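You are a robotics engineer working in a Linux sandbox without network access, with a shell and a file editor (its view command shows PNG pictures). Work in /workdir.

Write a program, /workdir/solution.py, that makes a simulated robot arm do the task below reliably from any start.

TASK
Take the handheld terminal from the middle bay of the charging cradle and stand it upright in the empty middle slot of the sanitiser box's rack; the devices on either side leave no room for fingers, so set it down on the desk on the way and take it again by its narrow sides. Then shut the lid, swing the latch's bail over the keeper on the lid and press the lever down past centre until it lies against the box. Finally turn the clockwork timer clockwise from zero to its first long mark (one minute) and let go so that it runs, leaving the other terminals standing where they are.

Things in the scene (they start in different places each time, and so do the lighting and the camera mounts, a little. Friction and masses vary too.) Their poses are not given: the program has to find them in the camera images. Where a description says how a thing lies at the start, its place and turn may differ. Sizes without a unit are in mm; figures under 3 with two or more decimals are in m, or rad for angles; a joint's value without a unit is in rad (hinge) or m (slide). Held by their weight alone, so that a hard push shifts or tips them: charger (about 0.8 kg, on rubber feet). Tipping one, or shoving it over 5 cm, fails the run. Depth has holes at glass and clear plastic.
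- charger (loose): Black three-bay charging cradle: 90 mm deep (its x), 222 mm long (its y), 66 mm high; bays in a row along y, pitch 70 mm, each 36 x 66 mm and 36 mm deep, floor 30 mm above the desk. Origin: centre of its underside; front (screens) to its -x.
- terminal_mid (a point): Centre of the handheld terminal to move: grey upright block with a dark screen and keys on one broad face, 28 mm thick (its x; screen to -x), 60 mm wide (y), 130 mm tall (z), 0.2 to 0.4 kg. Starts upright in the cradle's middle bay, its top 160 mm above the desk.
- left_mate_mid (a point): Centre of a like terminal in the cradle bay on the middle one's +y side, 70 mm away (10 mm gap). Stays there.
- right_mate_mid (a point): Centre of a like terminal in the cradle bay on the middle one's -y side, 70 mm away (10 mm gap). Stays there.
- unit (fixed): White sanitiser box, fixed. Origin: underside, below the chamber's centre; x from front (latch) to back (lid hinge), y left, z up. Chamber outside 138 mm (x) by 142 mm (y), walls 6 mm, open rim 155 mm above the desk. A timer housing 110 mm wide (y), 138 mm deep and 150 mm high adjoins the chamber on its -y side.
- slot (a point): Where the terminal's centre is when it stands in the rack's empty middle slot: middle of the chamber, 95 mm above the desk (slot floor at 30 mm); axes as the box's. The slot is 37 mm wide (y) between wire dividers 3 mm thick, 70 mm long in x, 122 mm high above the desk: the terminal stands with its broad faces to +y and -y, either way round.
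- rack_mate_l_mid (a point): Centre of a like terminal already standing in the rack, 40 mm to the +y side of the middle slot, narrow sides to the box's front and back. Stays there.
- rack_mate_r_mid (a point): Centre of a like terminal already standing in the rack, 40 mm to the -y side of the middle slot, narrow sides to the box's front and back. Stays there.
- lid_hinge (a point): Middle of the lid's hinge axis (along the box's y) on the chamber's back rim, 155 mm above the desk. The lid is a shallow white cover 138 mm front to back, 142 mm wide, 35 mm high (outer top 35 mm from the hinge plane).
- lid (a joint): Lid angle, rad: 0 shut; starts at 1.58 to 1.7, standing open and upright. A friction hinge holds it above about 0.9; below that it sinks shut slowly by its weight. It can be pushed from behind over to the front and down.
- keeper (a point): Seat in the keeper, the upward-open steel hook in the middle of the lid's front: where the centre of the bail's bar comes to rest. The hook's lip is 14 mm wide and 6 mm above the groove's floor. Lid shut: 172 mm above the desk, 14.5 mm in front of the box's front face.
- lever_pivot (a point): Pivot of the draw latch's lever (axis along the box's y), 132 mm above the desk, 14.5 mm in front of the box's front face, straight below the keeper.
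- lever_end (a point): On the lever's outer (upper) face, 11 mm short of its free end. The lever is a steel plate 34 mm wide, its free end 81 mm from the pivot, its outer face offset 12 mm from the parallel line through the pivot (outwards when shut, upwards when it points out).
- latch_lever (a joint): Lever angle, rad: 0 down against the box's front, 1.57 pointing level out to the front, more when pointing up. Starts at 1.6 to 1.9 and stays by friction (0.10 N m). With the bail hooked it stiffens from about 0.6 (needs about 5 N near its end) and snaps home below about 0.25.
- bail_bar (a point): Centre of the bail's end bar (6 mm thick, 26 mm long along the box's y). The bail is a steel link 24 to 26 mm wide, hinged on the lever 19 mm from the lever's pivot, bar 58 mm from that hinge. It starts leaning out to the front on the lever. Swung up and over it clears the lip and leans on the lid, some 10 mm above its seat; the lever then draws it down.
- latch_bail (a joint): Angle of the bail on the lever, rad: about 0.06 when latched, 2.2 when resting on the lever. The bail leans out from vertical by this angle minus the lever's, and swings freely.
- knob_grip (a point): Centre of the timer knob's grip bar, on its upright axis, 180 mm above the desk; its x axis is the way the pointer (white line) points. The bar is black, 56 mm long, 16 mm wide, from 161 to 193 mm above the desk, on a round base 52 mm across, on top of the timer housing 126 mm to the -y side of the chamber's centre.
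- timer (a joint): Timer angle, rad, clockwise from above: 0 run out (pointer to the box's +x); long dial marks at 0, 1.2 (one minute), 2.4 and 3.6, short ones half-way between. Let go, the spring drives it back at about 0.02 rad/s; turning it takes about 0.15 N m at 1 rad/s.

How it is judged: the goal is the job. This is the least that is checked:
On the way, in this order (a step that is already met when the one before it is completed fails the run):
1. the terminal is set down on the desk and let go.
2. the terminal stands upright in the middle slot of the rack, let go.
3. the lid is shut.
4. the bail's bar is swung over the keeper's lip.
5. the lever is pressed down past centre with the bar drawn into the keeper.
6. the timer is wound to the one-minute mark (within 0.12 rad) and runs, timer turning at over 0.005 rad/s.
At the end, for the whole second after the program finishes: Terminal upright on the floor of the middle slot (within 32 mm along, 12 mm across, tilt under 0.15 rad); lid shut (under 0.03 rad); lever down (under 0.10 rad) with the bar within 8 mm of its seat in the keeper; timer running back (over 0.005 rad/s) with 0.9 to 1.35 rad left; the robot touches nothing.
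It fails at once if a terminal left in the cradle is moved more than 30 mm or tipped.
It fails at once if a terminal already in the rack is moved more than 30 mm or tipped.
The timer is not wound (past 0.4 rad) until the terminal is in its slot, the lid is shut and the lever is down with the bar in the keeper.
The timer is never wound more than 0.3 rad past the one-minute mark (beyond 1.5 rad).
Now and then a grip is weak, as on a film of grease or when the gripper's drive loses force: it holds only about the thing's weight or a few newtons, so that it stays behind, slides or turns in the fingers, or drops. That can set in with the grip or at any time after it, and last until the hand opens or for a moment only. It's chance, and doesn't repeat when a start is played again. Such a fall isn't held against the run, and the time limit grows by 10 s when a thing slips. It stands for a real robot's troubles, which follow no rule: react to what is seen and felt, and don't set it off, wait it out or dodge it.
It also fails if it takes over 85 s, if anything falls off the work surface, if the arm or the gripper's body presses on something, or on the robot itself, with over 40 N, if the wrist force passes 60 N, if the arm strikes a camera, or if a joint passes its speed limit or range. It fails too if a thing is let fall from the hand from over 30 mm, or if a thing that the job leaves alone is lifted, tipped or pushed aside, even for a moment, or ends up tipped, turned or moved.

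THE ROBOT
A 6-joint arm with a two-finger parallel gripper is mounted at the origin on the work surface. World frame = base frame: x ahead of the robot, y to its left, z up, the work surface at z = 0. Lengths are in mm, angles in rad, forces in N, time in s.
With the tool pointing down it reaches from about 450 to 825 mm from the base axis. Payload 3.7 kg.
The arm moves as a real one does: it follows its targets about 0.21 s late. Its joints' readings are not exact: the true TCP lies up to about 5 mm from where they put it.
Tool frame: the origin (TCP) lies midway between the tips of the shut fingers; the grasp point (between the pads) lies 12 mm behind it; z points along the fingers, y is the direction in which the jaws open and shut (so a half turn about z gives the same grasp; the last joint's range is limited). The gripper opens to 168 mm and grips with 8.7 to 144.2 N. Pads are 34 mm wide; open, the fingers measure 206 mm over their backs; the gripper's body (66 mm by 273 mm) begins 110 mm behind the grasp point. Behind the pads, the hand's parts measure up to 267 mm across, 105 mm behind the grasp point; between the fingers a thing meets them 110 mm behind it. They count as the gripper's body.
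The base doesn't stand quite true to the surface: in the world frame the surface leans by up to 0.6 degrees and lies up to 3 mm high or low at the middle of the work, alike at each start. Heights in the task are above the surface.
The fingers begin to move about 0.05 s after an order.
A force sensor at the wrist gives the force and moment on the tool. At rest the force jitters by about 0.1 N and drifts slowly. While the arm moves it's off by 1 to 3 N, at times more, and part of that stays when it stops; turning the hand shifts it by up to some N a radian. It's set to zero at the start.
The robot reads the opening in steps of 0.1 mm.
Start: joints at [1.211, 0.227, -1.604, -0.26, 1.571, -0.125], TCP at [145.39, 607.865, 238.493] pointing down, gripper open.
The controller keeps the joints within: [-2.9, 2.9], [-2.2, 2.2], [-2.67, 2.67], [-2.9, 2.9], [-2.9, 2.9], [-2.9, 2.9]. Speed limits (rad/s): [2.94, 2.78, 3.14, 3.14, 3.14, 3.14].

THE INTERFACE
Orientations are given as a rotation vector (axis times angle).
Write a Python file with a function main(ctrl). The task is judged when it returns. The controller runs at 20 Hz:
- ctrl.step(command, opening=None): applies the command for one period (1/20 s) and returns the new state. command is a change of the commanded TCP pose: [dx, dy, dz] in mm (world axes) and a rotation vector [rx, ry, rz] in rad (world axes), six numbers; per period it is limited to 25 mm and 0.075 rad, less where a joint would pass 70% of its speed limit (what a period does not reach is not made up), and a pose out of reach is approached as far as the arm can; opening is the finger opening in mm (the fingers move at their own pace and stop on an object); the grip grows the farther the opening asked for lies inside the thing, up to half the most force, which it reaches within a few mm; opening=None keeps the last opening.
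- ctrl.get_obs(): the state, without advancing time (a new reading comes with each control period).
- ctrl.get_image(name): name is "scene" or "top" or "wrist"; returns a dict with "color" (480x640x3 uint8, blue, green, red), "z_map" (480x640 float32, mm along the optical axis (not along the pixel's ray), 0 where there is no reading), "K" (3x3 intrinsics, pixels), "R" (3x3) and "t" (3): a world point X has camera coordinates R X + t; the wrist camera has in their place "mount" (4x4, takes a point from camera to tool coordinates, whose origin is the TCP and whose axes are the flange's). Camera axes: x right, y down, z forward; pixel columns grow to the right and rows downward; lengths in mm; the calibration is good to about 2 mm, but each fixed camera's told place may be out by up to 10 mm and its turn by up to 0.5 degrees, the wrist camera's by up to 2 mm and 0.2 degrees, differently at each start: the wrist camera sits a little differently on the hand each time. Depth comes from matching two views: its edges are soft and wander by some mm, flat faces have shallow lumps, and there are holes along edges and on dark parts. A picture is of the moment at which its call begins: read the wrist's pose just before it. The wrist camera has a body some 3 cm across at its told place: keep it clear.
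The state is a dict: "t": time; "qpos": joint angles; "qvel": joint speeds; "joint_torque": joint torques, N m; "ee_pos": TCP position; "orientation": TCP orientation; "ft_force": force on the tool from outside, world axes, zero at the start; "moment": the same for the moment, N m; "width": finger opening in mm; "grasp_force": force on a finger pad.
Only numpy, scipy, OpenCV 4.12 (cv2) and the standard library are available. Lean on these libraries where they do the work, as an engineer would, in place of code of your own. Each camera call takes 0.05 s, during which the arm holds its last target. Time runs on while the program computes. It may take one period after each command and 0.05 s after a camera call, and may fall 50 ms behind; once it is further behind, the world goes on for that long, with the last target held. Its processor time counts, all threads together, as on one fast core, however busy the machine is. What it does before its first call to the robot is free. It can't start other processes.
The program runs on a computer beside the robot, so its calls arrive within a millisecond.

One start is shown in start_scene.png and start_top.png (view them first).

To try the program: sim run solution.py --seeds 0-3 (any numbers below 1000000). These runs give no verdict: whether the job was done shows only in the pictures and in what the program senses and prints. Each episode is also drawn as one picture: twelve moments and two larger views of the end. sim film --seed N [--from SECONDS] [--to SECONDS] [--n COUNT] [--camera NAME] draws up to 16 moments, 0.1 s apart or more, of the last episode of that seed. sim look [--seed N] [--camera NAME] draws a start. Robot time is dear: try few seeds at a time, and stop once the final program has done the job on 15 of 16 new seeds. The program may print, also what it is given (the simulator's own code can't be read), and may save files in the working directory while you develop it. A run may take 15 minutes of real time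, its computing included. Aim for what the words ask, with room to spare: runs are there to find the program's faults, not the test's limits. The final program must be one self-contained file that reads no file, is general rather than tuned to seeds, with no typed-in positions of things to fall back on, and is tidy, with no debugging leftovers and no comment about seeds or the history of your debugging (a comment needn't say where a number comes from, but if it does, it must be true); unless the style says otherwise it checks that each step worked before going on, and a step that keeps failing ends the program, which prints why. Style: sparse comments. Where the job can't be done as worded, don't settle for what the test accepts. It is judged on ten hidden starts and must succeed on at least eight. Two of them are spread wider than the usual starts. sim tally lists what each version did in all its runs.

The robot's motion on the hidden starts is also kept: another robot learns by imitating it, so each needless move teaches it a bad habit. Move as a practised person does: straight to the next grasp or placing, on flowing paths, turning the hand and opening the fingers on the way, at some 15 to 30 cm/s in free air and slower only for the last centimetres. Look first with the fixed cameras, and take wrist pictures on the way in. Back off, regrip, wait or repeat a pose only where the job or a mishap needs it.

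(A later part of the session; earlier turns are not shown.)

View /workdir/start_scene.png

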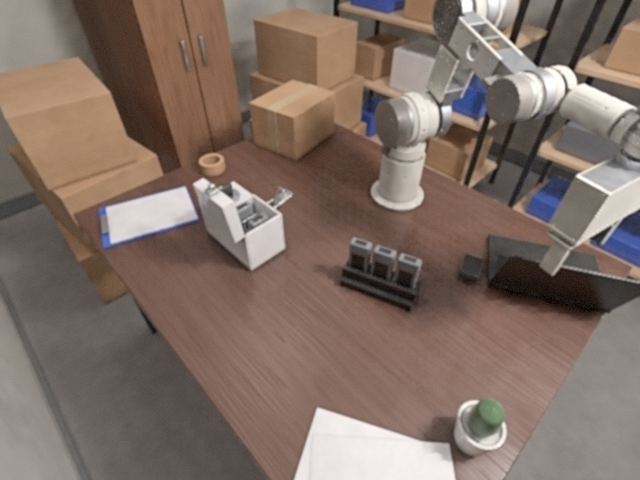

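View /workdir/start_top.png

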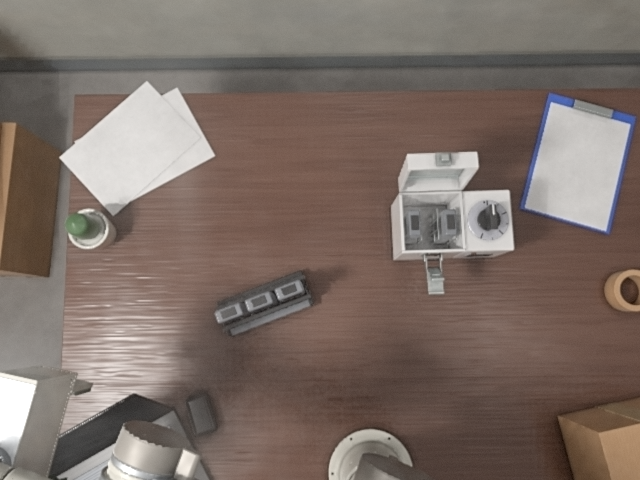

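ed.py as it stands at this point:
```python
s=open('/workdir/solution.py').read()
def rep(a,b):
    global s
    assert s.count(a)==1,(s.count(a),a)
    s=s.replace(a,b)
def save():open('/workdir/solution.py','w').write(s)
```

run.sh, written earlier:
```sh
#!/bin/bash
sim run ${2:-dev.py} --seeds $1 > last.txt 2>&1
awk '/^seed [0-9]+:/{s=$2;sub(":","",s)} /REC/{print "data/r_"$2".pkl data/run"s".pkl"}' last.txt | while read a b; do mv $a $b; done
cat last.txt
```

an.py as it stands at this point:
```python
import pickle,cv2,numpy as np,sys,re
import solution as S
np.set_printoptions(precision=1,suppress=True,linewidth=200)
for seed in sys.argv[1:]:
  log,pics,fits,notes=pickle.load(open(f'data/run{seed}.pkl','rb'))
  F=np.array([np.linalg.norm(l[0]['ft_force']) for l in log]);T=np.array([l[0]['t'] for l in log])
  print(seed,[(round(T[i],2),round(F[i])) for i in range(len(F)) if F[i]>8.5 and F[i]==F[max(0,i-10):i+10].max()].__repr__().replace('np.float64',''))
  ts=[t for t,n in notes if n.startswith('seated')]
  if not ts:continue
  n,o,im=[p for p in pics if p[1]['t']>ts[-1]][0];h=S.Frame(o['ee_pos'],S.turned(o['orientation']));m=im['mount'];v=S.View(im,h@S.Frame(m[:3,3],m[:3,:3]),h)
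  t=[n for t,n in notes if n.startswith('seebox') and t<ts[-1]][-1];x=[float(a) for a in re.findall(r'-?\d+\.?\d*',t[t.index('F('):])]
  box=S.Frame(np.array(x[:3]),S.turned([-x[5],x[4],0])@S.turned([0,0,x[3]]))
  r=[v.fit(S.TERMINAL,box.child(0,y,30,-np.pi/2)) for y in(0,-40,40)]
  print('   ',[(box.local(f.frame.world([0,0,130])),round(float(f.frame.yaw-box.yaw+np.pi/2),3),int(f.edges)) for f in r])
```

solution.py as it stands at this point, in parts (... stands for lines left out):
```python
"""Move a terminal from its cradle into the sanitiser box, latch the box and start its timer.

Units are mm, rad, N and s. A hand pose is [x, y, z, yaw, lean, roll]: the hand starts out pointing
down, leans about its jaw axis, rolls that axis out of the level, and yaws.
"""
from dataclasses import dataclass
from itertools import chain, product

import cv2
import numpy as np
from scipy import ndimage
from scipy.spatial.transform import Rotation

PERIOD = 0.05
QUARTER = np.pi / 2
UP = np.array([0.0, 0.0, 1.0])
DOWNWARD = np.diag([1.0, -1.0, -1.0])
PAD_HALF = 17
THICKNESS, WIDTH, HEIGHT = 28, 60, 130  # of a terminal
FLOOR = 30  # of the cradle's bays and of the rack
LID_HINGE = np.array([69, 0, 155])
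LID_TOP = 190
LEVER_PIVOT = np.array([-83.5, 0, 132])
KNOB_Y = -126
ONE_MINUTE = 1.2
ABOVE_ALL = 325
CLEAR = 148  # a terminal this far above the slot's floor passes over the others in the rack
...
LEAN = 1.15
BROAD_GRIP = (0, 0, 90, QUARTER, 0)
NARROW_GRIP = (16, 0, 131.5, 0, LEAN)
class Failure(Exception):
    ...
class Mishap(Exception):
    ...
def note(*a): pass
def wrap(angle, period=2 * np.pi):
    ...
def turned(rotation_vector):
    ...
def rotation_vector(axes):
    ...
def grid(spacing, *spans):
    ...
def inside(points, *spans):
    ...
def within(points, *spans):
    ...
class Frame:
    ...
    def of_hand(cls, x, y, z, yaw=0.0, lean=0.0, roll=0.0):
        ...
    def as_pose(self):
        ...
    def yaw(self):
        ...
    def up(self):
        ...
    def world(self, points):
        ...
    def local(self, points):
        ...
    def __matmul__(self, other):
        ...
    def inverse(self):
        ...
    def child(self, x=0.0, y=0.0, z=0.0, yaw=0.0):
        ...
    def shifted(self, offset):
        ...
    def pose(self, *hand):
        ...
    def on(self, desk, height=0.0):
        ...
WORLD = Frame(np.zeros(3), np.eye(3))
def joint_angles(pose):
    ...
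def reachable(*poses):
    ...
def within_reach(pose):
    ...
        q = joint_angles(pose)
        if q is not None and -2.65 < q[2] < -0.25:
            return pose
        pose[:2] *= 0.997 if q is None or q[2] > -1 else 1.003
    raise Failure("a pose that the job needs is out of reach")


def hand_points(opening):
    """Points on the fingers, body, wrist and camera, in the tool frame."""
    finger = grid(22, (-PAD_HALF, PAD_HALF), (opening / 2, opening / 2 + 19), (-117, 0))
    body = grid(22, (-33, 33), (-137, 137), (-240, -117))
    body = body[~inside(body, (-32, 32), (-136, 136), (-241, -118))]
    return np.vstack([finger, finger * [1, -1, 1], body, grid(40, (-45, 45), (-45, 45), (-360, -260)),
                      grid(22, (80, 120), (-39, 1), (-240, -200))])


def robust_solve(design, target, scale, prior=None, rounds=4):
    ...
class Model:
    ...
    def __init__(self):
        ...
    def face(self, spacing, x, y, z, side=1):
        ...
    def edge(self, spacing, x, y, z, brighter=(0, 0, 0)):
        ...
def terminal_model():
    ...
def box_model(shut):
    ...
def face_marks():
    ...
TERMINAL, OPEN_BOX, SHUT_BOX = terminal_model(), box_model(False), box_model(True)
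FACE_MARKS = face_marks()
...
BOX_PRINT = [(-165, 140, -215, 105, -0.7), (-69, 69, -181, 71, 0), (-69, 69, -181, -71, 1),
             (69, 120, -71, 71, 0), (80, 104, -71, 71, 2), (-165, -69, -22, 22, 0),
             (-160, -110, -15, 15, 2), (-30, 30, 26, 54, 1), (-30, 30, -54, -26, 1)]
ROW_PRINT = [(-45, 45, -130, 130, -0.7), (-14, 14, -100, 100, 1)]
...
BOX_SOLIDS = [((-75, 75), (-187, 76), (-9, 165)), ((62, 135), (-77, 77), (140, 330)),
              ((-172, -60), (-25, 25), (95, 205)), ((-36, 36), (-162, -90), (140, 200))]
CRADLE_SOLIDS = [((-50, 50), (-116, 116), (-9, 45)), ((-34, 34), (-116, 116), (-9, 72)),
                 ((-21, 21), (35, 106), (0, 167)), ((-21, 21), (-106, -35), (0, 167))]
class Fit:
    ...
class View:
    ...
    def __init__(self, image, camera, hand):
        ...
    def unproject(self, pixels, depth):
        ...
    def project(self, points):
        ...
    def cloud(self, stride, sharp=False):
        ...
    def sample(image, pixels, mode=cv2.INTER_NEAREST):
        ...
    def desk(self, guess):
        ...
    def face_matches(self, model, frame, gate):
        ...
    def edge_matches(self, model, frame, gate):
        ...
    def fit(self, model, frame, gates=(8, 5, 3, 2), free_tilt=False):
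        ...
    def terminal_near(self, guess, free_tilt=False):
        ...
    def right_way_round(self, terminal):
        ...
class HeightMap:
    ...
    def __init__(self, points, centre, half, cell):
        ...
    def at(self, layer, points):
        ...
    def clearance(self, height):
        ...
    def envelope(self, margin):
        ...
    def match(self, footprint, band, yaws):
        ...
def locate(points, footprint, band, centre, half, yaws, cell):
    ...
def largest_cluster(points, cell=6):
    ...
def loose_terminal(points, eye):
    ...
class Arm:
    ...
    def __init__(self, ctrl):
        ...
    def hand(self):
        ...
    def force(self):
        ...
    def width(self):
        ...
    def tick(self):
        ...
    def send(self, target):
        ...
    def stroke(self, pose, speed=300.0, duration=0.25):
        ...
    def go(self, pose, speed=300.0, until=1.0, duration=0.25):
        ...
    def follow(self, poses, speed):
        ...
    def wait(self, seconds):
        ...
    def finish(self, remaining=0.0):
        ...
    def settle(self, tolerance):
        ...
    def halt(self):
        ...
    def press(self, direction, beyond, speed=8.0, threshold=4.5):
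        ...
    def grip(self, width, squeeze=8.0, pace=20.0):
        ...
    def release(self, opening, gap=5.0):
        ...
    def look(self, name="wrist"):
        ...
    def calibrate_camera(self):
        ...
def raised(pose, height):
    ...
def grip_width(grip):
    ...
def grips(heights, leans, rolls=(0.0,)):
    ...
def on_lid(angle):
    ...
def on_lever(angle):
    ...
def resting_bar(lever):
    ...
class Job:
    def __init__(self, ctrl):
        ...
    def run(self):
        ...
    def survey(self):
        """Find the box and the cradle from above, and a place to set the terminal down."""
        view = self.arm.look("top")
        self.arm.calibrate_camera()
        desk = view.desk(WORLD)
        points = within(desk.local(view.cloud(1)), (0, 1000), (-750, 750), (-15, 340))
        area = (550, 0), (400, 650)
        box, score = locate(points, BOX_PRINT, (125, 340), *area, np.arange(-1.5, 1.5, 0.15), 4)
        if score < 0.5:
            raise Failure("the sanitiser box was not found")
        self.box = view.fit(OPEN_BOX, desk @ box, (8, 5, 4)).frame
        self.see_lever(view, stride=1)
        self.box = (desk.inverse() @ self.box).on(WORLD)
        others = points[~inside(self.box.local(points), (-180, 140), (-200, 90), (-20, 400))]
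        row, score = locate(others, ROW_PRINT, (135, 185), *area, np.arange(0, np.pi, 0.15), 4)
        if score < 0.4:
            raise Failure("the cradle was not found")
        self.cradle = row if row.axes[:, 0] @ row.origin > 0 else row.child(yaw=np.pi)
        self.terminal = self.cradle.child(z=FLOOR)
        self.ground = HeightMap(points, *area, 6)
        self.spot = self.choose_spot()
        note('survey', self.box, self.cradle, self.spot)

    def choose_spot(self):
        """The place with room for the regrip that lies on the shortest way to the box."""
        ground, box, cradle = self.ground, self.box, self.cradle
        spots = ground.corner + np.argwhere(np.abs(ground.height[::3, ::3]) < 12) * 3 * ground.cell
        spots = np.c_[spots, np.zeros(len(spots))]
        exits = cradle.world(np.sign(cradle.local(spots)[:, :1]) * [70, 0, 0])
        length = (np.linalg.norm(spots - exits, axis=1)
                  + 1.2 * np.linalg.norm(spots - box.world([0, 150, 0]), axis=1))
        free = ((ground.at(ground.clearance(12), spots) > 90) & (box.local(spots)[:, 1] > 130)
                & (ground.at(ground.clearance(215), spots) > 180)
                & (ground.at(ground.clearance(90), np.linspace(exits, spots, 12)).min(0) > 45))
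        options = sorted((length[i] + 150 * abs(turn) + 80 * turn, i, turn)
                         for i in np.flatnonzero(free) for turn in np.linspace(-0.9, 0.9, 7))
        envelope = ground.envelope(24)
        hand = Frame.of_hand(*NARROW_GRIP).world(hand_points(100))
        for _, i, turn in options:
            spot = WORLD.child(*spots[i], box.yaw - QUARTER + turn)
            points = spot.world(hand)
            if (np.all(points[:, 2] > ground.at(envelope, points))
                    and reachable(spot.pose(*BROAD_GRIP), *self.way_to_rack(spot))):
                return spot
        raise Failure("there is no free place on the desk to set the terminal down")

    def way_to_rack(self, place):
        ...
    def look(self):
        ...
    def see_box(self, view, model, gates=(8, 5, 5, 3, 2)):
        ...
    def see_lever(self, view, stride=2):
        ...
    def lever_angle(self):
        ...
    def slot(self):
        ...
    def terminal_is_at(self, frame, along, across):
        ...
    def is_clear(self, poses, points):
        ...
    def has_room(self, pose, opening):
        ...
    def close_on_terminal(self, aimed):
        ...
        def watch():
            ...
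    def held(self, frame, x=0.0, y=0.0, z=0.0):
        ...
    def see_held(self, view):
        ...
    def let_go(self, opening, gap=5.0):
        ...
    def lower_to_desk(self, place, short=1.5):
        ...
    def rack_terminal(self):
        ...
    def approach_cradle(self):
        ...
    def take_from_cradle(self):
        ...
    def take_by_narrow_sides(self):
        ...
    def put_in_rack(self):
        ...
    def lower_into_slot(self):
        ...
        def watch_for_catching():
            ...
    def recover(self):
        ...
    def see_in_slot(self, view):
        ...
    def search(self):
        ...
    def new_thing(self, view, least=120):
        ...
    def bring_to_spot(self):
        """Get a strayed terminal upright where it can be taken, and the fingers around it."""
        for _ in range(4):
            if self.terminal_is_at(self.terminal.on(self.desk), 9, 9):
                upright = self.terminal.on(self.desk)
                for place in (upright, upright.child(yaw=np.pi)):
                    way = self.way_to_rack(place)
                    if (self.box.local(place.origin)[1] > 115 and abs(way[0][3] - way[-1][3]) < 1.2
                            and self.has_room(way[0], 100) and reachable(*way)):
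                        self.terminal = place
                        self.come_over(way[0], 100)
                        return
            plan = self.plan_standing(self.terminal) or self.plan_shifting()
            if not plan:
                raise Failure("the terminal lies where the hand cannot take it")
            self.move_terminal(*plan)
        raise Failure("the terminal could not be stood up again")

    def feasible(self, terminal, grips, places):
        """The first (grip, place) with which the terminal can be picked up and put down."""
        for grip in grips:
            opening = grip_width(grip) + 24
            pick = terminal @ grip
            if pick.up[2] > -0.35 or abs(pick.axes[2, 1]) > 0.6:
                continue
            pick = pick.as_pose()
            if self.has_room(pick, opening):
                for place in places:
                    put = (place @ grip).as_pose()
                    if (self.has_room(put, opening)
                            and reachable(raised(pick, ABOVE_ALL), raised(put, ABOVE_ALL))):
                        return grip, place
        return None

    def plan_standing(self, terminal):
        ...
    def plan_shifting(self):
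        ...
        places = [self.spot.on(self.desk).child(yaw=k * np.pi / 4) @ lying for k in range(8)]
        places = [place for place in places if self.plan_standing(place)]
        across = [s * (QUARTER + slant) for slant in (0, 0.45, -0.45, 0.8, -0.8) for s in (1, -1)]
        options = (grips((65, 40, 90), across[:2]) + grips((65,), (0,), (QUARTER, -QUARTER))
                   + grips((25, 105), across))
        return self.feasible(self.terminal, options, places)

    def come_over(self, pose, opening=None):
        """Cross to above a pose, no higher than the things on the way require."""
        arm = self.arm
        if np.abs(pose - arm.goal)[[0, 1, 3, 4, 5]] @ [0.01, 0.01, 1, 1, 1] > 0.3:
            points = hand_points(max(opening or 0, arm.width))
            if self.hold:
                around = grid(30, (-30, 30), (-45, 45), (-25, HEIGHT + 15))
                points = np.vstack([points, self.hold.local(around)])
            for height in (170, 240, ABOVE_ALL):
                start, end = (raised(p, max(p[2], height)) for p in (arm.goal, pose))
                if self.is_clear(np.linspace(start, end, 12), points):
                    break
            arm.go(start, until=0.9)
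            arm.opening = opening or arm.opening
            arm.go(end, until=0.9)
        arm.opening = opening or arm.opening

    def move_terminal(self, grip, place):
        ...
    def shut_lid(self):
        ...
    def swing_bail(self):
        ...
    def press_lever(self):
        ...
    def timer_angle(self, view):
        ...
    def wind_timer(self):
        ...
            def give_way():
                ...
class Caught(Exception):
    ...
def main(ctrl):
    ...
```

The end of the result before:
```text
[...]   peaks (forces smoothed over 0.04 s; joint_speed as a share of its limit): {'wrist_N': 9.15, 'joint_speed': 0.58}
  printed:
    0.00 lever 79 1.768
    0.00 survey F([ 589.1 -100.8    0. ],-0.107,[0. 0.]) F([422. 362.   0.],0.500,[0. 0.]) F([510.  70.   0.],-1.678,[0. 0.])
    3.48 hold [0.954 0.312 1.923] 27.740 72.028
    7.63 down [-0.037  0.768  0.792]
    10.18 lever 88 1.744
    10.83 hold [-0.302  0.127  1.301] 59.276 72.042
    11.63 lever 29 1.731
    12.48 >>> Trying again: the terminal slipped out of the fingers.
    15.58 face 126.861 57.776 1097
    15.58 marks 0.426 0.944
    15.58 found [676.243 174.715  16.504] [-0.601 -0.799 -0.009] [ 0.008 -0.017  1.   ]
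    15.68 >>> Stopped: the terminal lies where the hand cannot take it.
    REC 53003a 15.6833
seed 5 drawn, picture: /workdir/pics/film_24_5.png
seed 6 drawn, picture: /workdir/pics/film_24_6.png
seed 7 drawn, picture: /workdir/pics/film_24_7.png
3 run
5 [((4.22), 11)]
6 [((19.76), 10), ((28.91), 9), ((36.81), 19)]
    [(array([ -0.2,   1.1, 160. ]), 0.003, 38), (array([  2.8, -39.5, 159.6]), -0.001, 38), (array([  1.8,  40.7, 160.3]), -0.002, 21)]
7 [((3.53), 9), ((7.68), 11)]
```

```bash
cd /workdir; cat > replay.py <<'E'
import pickle,numpy as np,solution as S
np.set_printoptions(precision=2,suppress=True,linewidth=200)
class End(Exception):pass
class R:
    def __init__(s,seed):s.log,s.pics,_,_=pickle.load(open(f'data/run{seed}.pkl','rb'));s.i=s.k=0
    def get_obs(s):return s.pics[min(s.k,len(s.pics)-1)][1]
    def get_image(s,n):
        if s.k>=len(s.pics):raise End
        s.k+=1;return s.pics[s.k-1][2]
    def step(s,c,w=None):
        if s.i>=len(s.log):raise End
        s.i+=1;return s.log[s.i-1][0]
def job(seed):
    j=S.Job(R(seed))
    try:j.run()
    except (S.Failure,End) as e:print(repr(e))
    return j
E
cat > d1.py <<'E'
from replay import *
for seed in(5,7):
    j=job(seed);t=j.terminal;sp=j.spot.on(j.desk)
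    for g in S.grips((100,),(.9,1.15))+S.grips((65,),(np.pi/2,-np.pi/2)):
        p=t@g
        if p.up[2]>-.35:continue
        p=p.as_pose();pts=j.desk.local(S.Frame.of_hand(*p).world(S.hand_points(84)));m=pts[:,2]-np.maximum(j.ground.at(j.envelope,pts),1.5)
        print(p,'clear',m.min().round(1),pts[m.argmin()],S.reachable(p),S.joint_angles(p),S.joint_angles(S.raised(p,325)),[(j.has_room(q,84),S.reachable(S.raised(p,325),S.raised(q,325))) for q in [(s@g).as_pose() for s in(sp,sp.child(yaw=np.pi))]])
E
python3 d1.py
```

```text
The terminal moved 32 mm and turned 0.00 rad in the fingers.
Trying again: the terminal slipped out of the fingers.
Failure('the terminal lies where the hand cannot take it')
[793.48  15.17  18.22  -0.21  -0.66   0.01] clear 0.2 [793.97 -47.07   1.7 ] False None None [(np.False_, False), (True, False)]
[793.9   15.09  17.97  -0.21  -0.41   0.01] clear 3.6 [796.53 -47.64   5.07] False None None [(np.False_, False), (True, False)]
[760.49  22.26  17.42  -0.21   0.01   0.01] clear -194.0 [ 699.42 -105.04  128.39] True [-0.08  0.89 -1.32 -0.65  1.58  0.13] [-0.08  0.65 -0.74  0.17  1.58  0.13] [(np.False_, False), (np.False_, False)]
[760.49  22.26  17.42   2.93  -0.01  -0.01] clear -194.0 [ 699.42 -105.04  128.39] False [-0.08  0.89 -1.32 -0.65  1.58 -3.01] [-0.08  0.65 -0.74  0.17  1.58 -3.01] [(np.False_, False), (np.False_, False)]
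Trying again: the terminal slipped out of the fingers.
Failure('the terminal lies where the hand cannot take it')
[655.95 147.76  14.63  -2.22  -0.68  -0.02] clear -185.1 [692.95 -34.83 113.16] True [-0.17  0.95 -2.05 -1.77  2.17  2.16] [-0.17  0.09 -1.96 -0.83  2.17  2.16] [(np.False_, True), (True, True)]
[655.69 147.43  14.37  -2.22  -0.43  -0.02] clear -101.5 [696.79 -32.74 196.49] True [-0.07  0.77 -1.99 -1.43  1.94  2.2 ] [-0.07  0.12 -1.72 -0.5   1.94  2.2 ] [(np.False_, True), (np.False_, True)]
[676.23 174.75  14.5   -2.22  -0.01  -0.02] clear 9.4 [735.38 151.81  10.91] True [ 0.13  0.75 -1.58 -0.75  1.59  2.35] [ 0.13  0.43 -1.06  0.09  1.59  2.35] [(np.False_, False), (np.False_, False)]
[676.23 174.75  14.5    0.93   0.01   0.02] clear 9.4 [735.38 151.81  10.91] True [ 0.13  0.75 -1.58 -0.75  1.59 -0.79] [ 0.13  0.43 -1.06  0.09  1.59 -0.79] [(np.False_, False), (np.False_, False)]
```

```bash
cd /workdir; python3 - <<'E'
from ed import *
import ed
def cut(a,b,new):
    i=ed.s.index(a);j=ed.s.index(b,i);ed.s=ed.s[:i]+new+ed.s[j:]
rep('''        self.spot = self.choose_spot()
''','''        self.spot = next(self.free_spots(), None)
        if not self.spot:
            raise Failure("there is no free place on the desk to set the terminal down")
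''')
rep('''    def choose_spot(self):
        """The place with room for the regrip that lies on the shortest way to the box."""''','''    def free_spots(self, stride=3):
        """Places with room for the regrip, those on the shortest way to the box first."""''')
rep('''        spots = ground.corner + np.argwhere(np.abs(ground.height[::3, ::3]) < 12) * 3 * ground.cell
''','''        bare = np.abs(ground.height[::stride, ::stride]) < 12
        spots = ground.corner + np.argwhere(bare) * stride * ground.cell
''')
rep('''                return spot
        raise Failure("there is no free place on the desk to set the terminal down")
''','''                yield spot
''')
rep("from itertools import chain, product","from itertools import chain, islice, product")
cut("    def feasible","    def come_over",'''    def can_take(self, terminal, grip):
        hand = terminal @ grip
        return (hand.up[2] < -0.35 and abs(hand.axes[2, 1]) < 0.6
                and self.has_room(hand.as_pose(), grip_width(grip) + 24))

    def can_move(self, terminal, grip, place):
        ends = (raised((frame @ grip).as_pose(), ABOVE_ALL) for frame in (terminal, place))
        return self.can_take(place, grip) and reachable(*ends)

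    def plan_move(self):
        """A grip and a place: upright on a free spot, or else lying where that can be done next."""
        terminal = self.terminal
        spots = [spot.on(self.desk) for spot in islice(self.free_spots(stride=9), 30)]
        upright = [spot.child(yaw=turn) for turns in ((0, np.pi), (QUARTER, -QUARTER))
                   for spot in spots for turn in turns]
        standing_grips = grips((105,), (0, 0.6, 0.9, LEAN))

        def stand_up(start):
            return next(((grip, place) for grip in standing_grips if self.can_take(start, grip)
                         for place in upright if self.can_move(start, grip, place)), None)

        direct = stand_up(terminal)
        if direct:
            return direct
        side = np.argmax(np.abs(terminal.axes[2, :2]))
        normal = np.eye(3)[side] * np.sign(terminal.axes[2, side])
        on_its_face = Frame(np.array([-HEIGHT / 2, 0, (THICKNESS, WIDTH)[side] / 2]),
                            np.array([UP, np.cross(normal, UP), normal]))
        across = [s * (QUARTER + slant) for slant in (0, 0.45, -0.45, 0.8, -0.8) for s in (1, -1)]
        options = (grips((65, 40, 90), across[:2]) + grips((65,), (0,), (QUARTER, -QUARTER))
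                   + grips((25, 105), across))
        options = [grip for grip in options if self.can_take(terminal, grip)][:4]
        for spot, turn, grip in product(spots[::3], np.arange(8) * np.pi / 4, options):
            place = spot.child(yaw=turn) @ on_its_face
            if self.can_move(terminal, grip, place) and stand_up(place):
                return grip, place
        raise Failure("the terminal lies where the hand cannot take it")

''')
rep('''            plan = self.plan_standing(self.terminal) or self.plan_shifting()
            if not plan:
                raise Failure("the terminal lies where the hand cannot take it")
            self.move_terminal(*plan)
''','''            self.move_terminal(*self.plan_move())
''')
rep("def hand_points(opening):","@cache\ndef hand_points(opening):")
rep("from itertools","from functools import cache\nfrom itertools")
rep("and self.has_room(hand.as_pose(), grip_width(grip) + 24))","and self.has_room(hand.as_pose(), round(grip_width(grip)) + 24))")
save()
E
cat > d2.py <<'E'
from replay import *
import time
rng=np.random.default_rng(0)
for seed in(5,6,7):
    j=job(seed)
    if seed!=6:
        t0=time.time();g,p=j.plan_move();print((j.terminal@g).as_pose(),(p@g).as_pose(),p.up,time.time()-t0)
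    res=[];T=[]
    for k in range(40):
        side=int(rng.random()<.25);n=np.eye(3)[side]*rng.choice([1,-1])
        lie=S.Frame(np.array([-65,0,(14,30)[side]]),np.array([S.UP,np.cross(n,S.UP),n]))
        while 1:
            j.terminal=j.desk.child(rng.uniform(420,760),rng.uniform(-60,350),0,rng.uniform(-3.14,3.14))@lie
            P=j.terminal.world(S.grid(15,0,(-30,30),(0,130)))
            if j.ground.at(j.envelope,P).max()<0:break
        t0=time.time()
        try:g,p=j.plan_move();res.append('S' if p.up[2]>.9 else 'l')
        except S.Failure:res.append('X')
        T.append(time.time()-t0)
    print(''.join(res),np.mean(T),max(T))
E
python3 d2.py
```

```text
The terminal moved 32 mm and turned 0.00 rad in the fingers.
Trying again: the terminal slipped out of the fingers.
End()
[760.49  22.26  17.42   1.36   0.01  -0.01] [692.71 269.47  18.38  -0.28   0.01   0.01] [-0.28 -0.96 -0.01] 0.7967095375061035
llllllllXXXSSllllllllSllllllXSlSllSlllSS 0.5843242943286896 0.787569522857666
Trying again: the terminal slipped out of the fingers.
llSllSlSlXlllSlXllSlllllSSSlllllllSlllSS 0.9639243006706237 1.3076765537261963
Trying again: the terminal slipped out of the fingers.
End()
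[676.23 174.75  14.5   -2.22  -0.01  -0.02] [689.89 163.89  14.32   1.75   0.    -0.01] [-0.18  0.98  0.  ] 0.7622222900390625
llSlllSllSlllSSSSllSlllSSSllllllSlSllSll 0.6737247169017792 1.07417893409729
```

```bash
cd /workdir; python3 - <<'E'
from ed import *
rep('''        for spot, turn, grip in product(spots[::3], np.arange(8) * np.pi / 4, options):
            place = spot.child(yaw=turn) @ on_its_face
            if self.can_move(terminal, grip, place) and stand_up(place):
                return grip, place
''','''
        def turning(plan):
            grip, place = plan
            yaws = [self.arm.goal[3]] + [(frame @ grip).as_pose()[3] for frame in (terminal, place)]
            return np.abs(np.diff(yaws)).sum()

        for spot in spots[::3]:
            places = [spot.child(yaw=k * np.pi / 4) @ on_its_face for k in range(8)]
            for grip, place in sorted(product(options, places), key=turning):
                if self.can_move(terminal, grip, place) and stand_up(place):
                    return grip, place
''')
save()
E
python3 d2.py; ./run.sh 5,7 | grep -v ' term \|seebox\|lever'; python3 an.py 5 7
```

```text
The terminal moved 32 mm and turned 0.00 rad in the fingers.
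Trying again: the terminal slipped out of the fingers.
End()
[760.49  22.26  17.42   1.36   0.01  -0.01] [692.71 269.47  18.38  -0.28   0.01   0.01] [-0.28 -0.96 -0.01] 0.6837155818939209
llllllllXXXSSllllllllSllllllXSlSllSlllSS 0.6412731587886811 0.8572375774383545
Trying again: the terminal slipped out of the fingers.
llSllSlSlXlllSlXllSlllllSSSlllllllSlllSS 0.951243418455124 1.3461074829101562
Trying again: the terminal slipped out of the fingers.
End()
[676.23 174.75  14.5    0.93   0.01   0.02] [689.89 163.89  14.32  -0.6    0.01   0.01] [-0.82  0.57 -0.01] 0.792931318283081
llSlllSllSlllSSSSllSlllSSSllllllSlSllSll 0.6425806164741517 0.9517109394073486
seed 5: ran (51.83 s, 0.42 s of it while the program computed)
  peaks (forces smoothed over 0.04 s; joint_speed as a share of its limit): {'wrist_N': 19.18, 'joint_speed': 0.61}
  printed:
    0.00 survey F([ 590.1 -110.5    0. ],-0.084,[0. 0.]) F([458. 208.   0.],-0.100,[0. 0.]) F([672. 142.   0.],-1.355,[0. 0.])
    4.21 hold [0.754 0.679 2.053] 27.740 72.080
    7.41 down [-0.211  0.668  0.289]
    10.51 hold [-0.041 -0.185  0.342] 59.276 72.095
    11.41 >>> The terminal moved 32 mm and turned 0.00 rad in the fingers.
    11.71 >>> Trying again: the terminal slipped out of the fingers.
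    14.96 face 96.011 56.610 947
    14.96 marks 0.289 0.104
    15.86 face 125.133 54.769 1070
    15.86 marks 0.944 0.483
    15.86 found [763.881  26.01   19.557] [ 0.972 -0.232  0.02 ] [-0.022 -0.006  1.   ]
    15.86 plan F([-2.  0. 65.],-1.571,[-1.  0.]) [-0.  0.  1.] F([764.6 277.9  21.3],-2.574,[-0.276 -0.961])
    19.68 hold [ 1.754 -0.342  0.603] 129.648 72.130
    24.12 down [ 0.614 -0.385 -0.323]
    24.38 plan F([ -1.8   0.  104.2],3.142,[-0.913  0.   ]) [0. 1. 0.] F([692.8 161.5   5.7],1.776,[-0.011 -0.007])
    28.52 hold [ 1.807 -0.485 -0.425] 59.714 71.925
    32.92 down [-0.067 -0.355 -1.983]
    34.22 hold [-0.341  0.108  0.35 ] 59.276 72.100
    38.12 seated [0.089 0.421 0.576]
    41.82 lid 189.500
    43.52 bar 213
    45.17 home 5.595
    45.97 latched 0 0
    46.62 knob 2069 [ 0.72  -0.253] -0.004
    50.42 knob 1605 [-0.348 -0.571] 1.178
    50.42 >>> Done.
    REC 1ce941 50.4167
seed 7: ran (61.14 s, 0.59 s of it while the program computed)
  peaks (forces smoothed over 0.04 s; joint_speed as a share of its limit): {'wrist_N': 19.78, 'joint_speed': 0.58}
  printed:
    0.00 survey F([ 589.1 -100.8    0. ],-0.107,[0. 0.]) F([422. 362.   0.],0.500,[0. 0.]) F([510.  70.   0.],-1.678,[0. 0.])
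    3.48 hold [0.954 0.312 1.923] 27.740 72.028
    7.63 down [-0.037  0.768  0.792]
    10.83 hold [-0.302  0.127  1.301] 59.276 72.042
    12.48 >>> Trying again: the terminal slipped out of the fingers.
    15.58 face 126.861 57.776 1097
    15.58 marks 0.426 0.944
    15.58 found [676.243 174.715  16.504] [-0.601 -0.799 -0.009] [ 0.008 -0.017  1.   ]
    15.58 plan F([-2.  0. 65.],0.000,[-1.  0.]) [ 0. -1.  0.] F([743.3 126.9  16.7],-2.639,[-0.823  0.569])
    19.32 hold [ 1.762 -0.109 -0.884] 59.714 72.055
    19.52 WEAK 8.120438754558563
    19.52 >>> Trying again: the grip is weak.
    22.68 face 126.232 54.838 1007
    22.68 marks 0.457 0.963
    22.68 found [675.026 173.54   16.95 ] [-0.603 -0.798 -0.006] [ 0.005 -0.012  1.   ]
    22.68 plan F([-2.  0. 65.],0.000,[-1.  0.]) [ 0. -1.  0.] F([743.4 126.9  16.7],-2.467,[-0.823  0.569])
    25.66 hold [ 1.746 -0.325 -0.685] 59.714 72.085
    30.01 down [ 1.129  0.454 -0.255]
    30.26 plan F([ -1.8   0.  104.2],3.142,[-0.913  0.   ]) [0. 1. 0.] F([690.  164.    2.5],1.752,[-0.01  -0.008])
    35.99 hold [ 1.918  0.711 -0.345] 59.714 72.069
    42.54 down [-0.069 -1.03   2.299]
    43.84 hold [-0.359  0.041  0.191] 59.276 72.099
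    47.64 seated [0.107 0.791 1.817]
    51.34 lid 191.114
    52.94 bar 294
    54.54 home 4.826
    55.34 latched 0 0
    55.99 knob 2072 [-0.277 -0.403] 0.002
    59.79 knob 1561 [-0.699 -1.091] 1.173
    59.79 >>> Done.
    REC 53003a 59.7917
seed 5 drawn, picture: /workdir/pics/film_26_5.png
seed 7 drawn, picture: /workdir/pics/film_26_7.png
2 run
5 [((4.31), 11), ((11.86), 9), ((24.18), 10), ((40.42), 10), ((48.57), 20)]
    [(array([  0.6,  -1.5, 162.2]), -0.002, 38), (array([  1.9, -42.6, 162.2]), 0.003, 38), (array([  0.6,  37. , 162.2]), -0.001, 20)]
7 [((3.53), 9), ((7.68), 11), ((30.06), 9), ((57.99), 21), ((59.09), 15)]
    [(array([  1.4,  -0.3, 161.4]), -0.001, 38), (array([ -2. , -40.5, 161.4]), 0.001, 38), (array([ -0.9,  38.3, 161.3]), 0.003, 21)]
```

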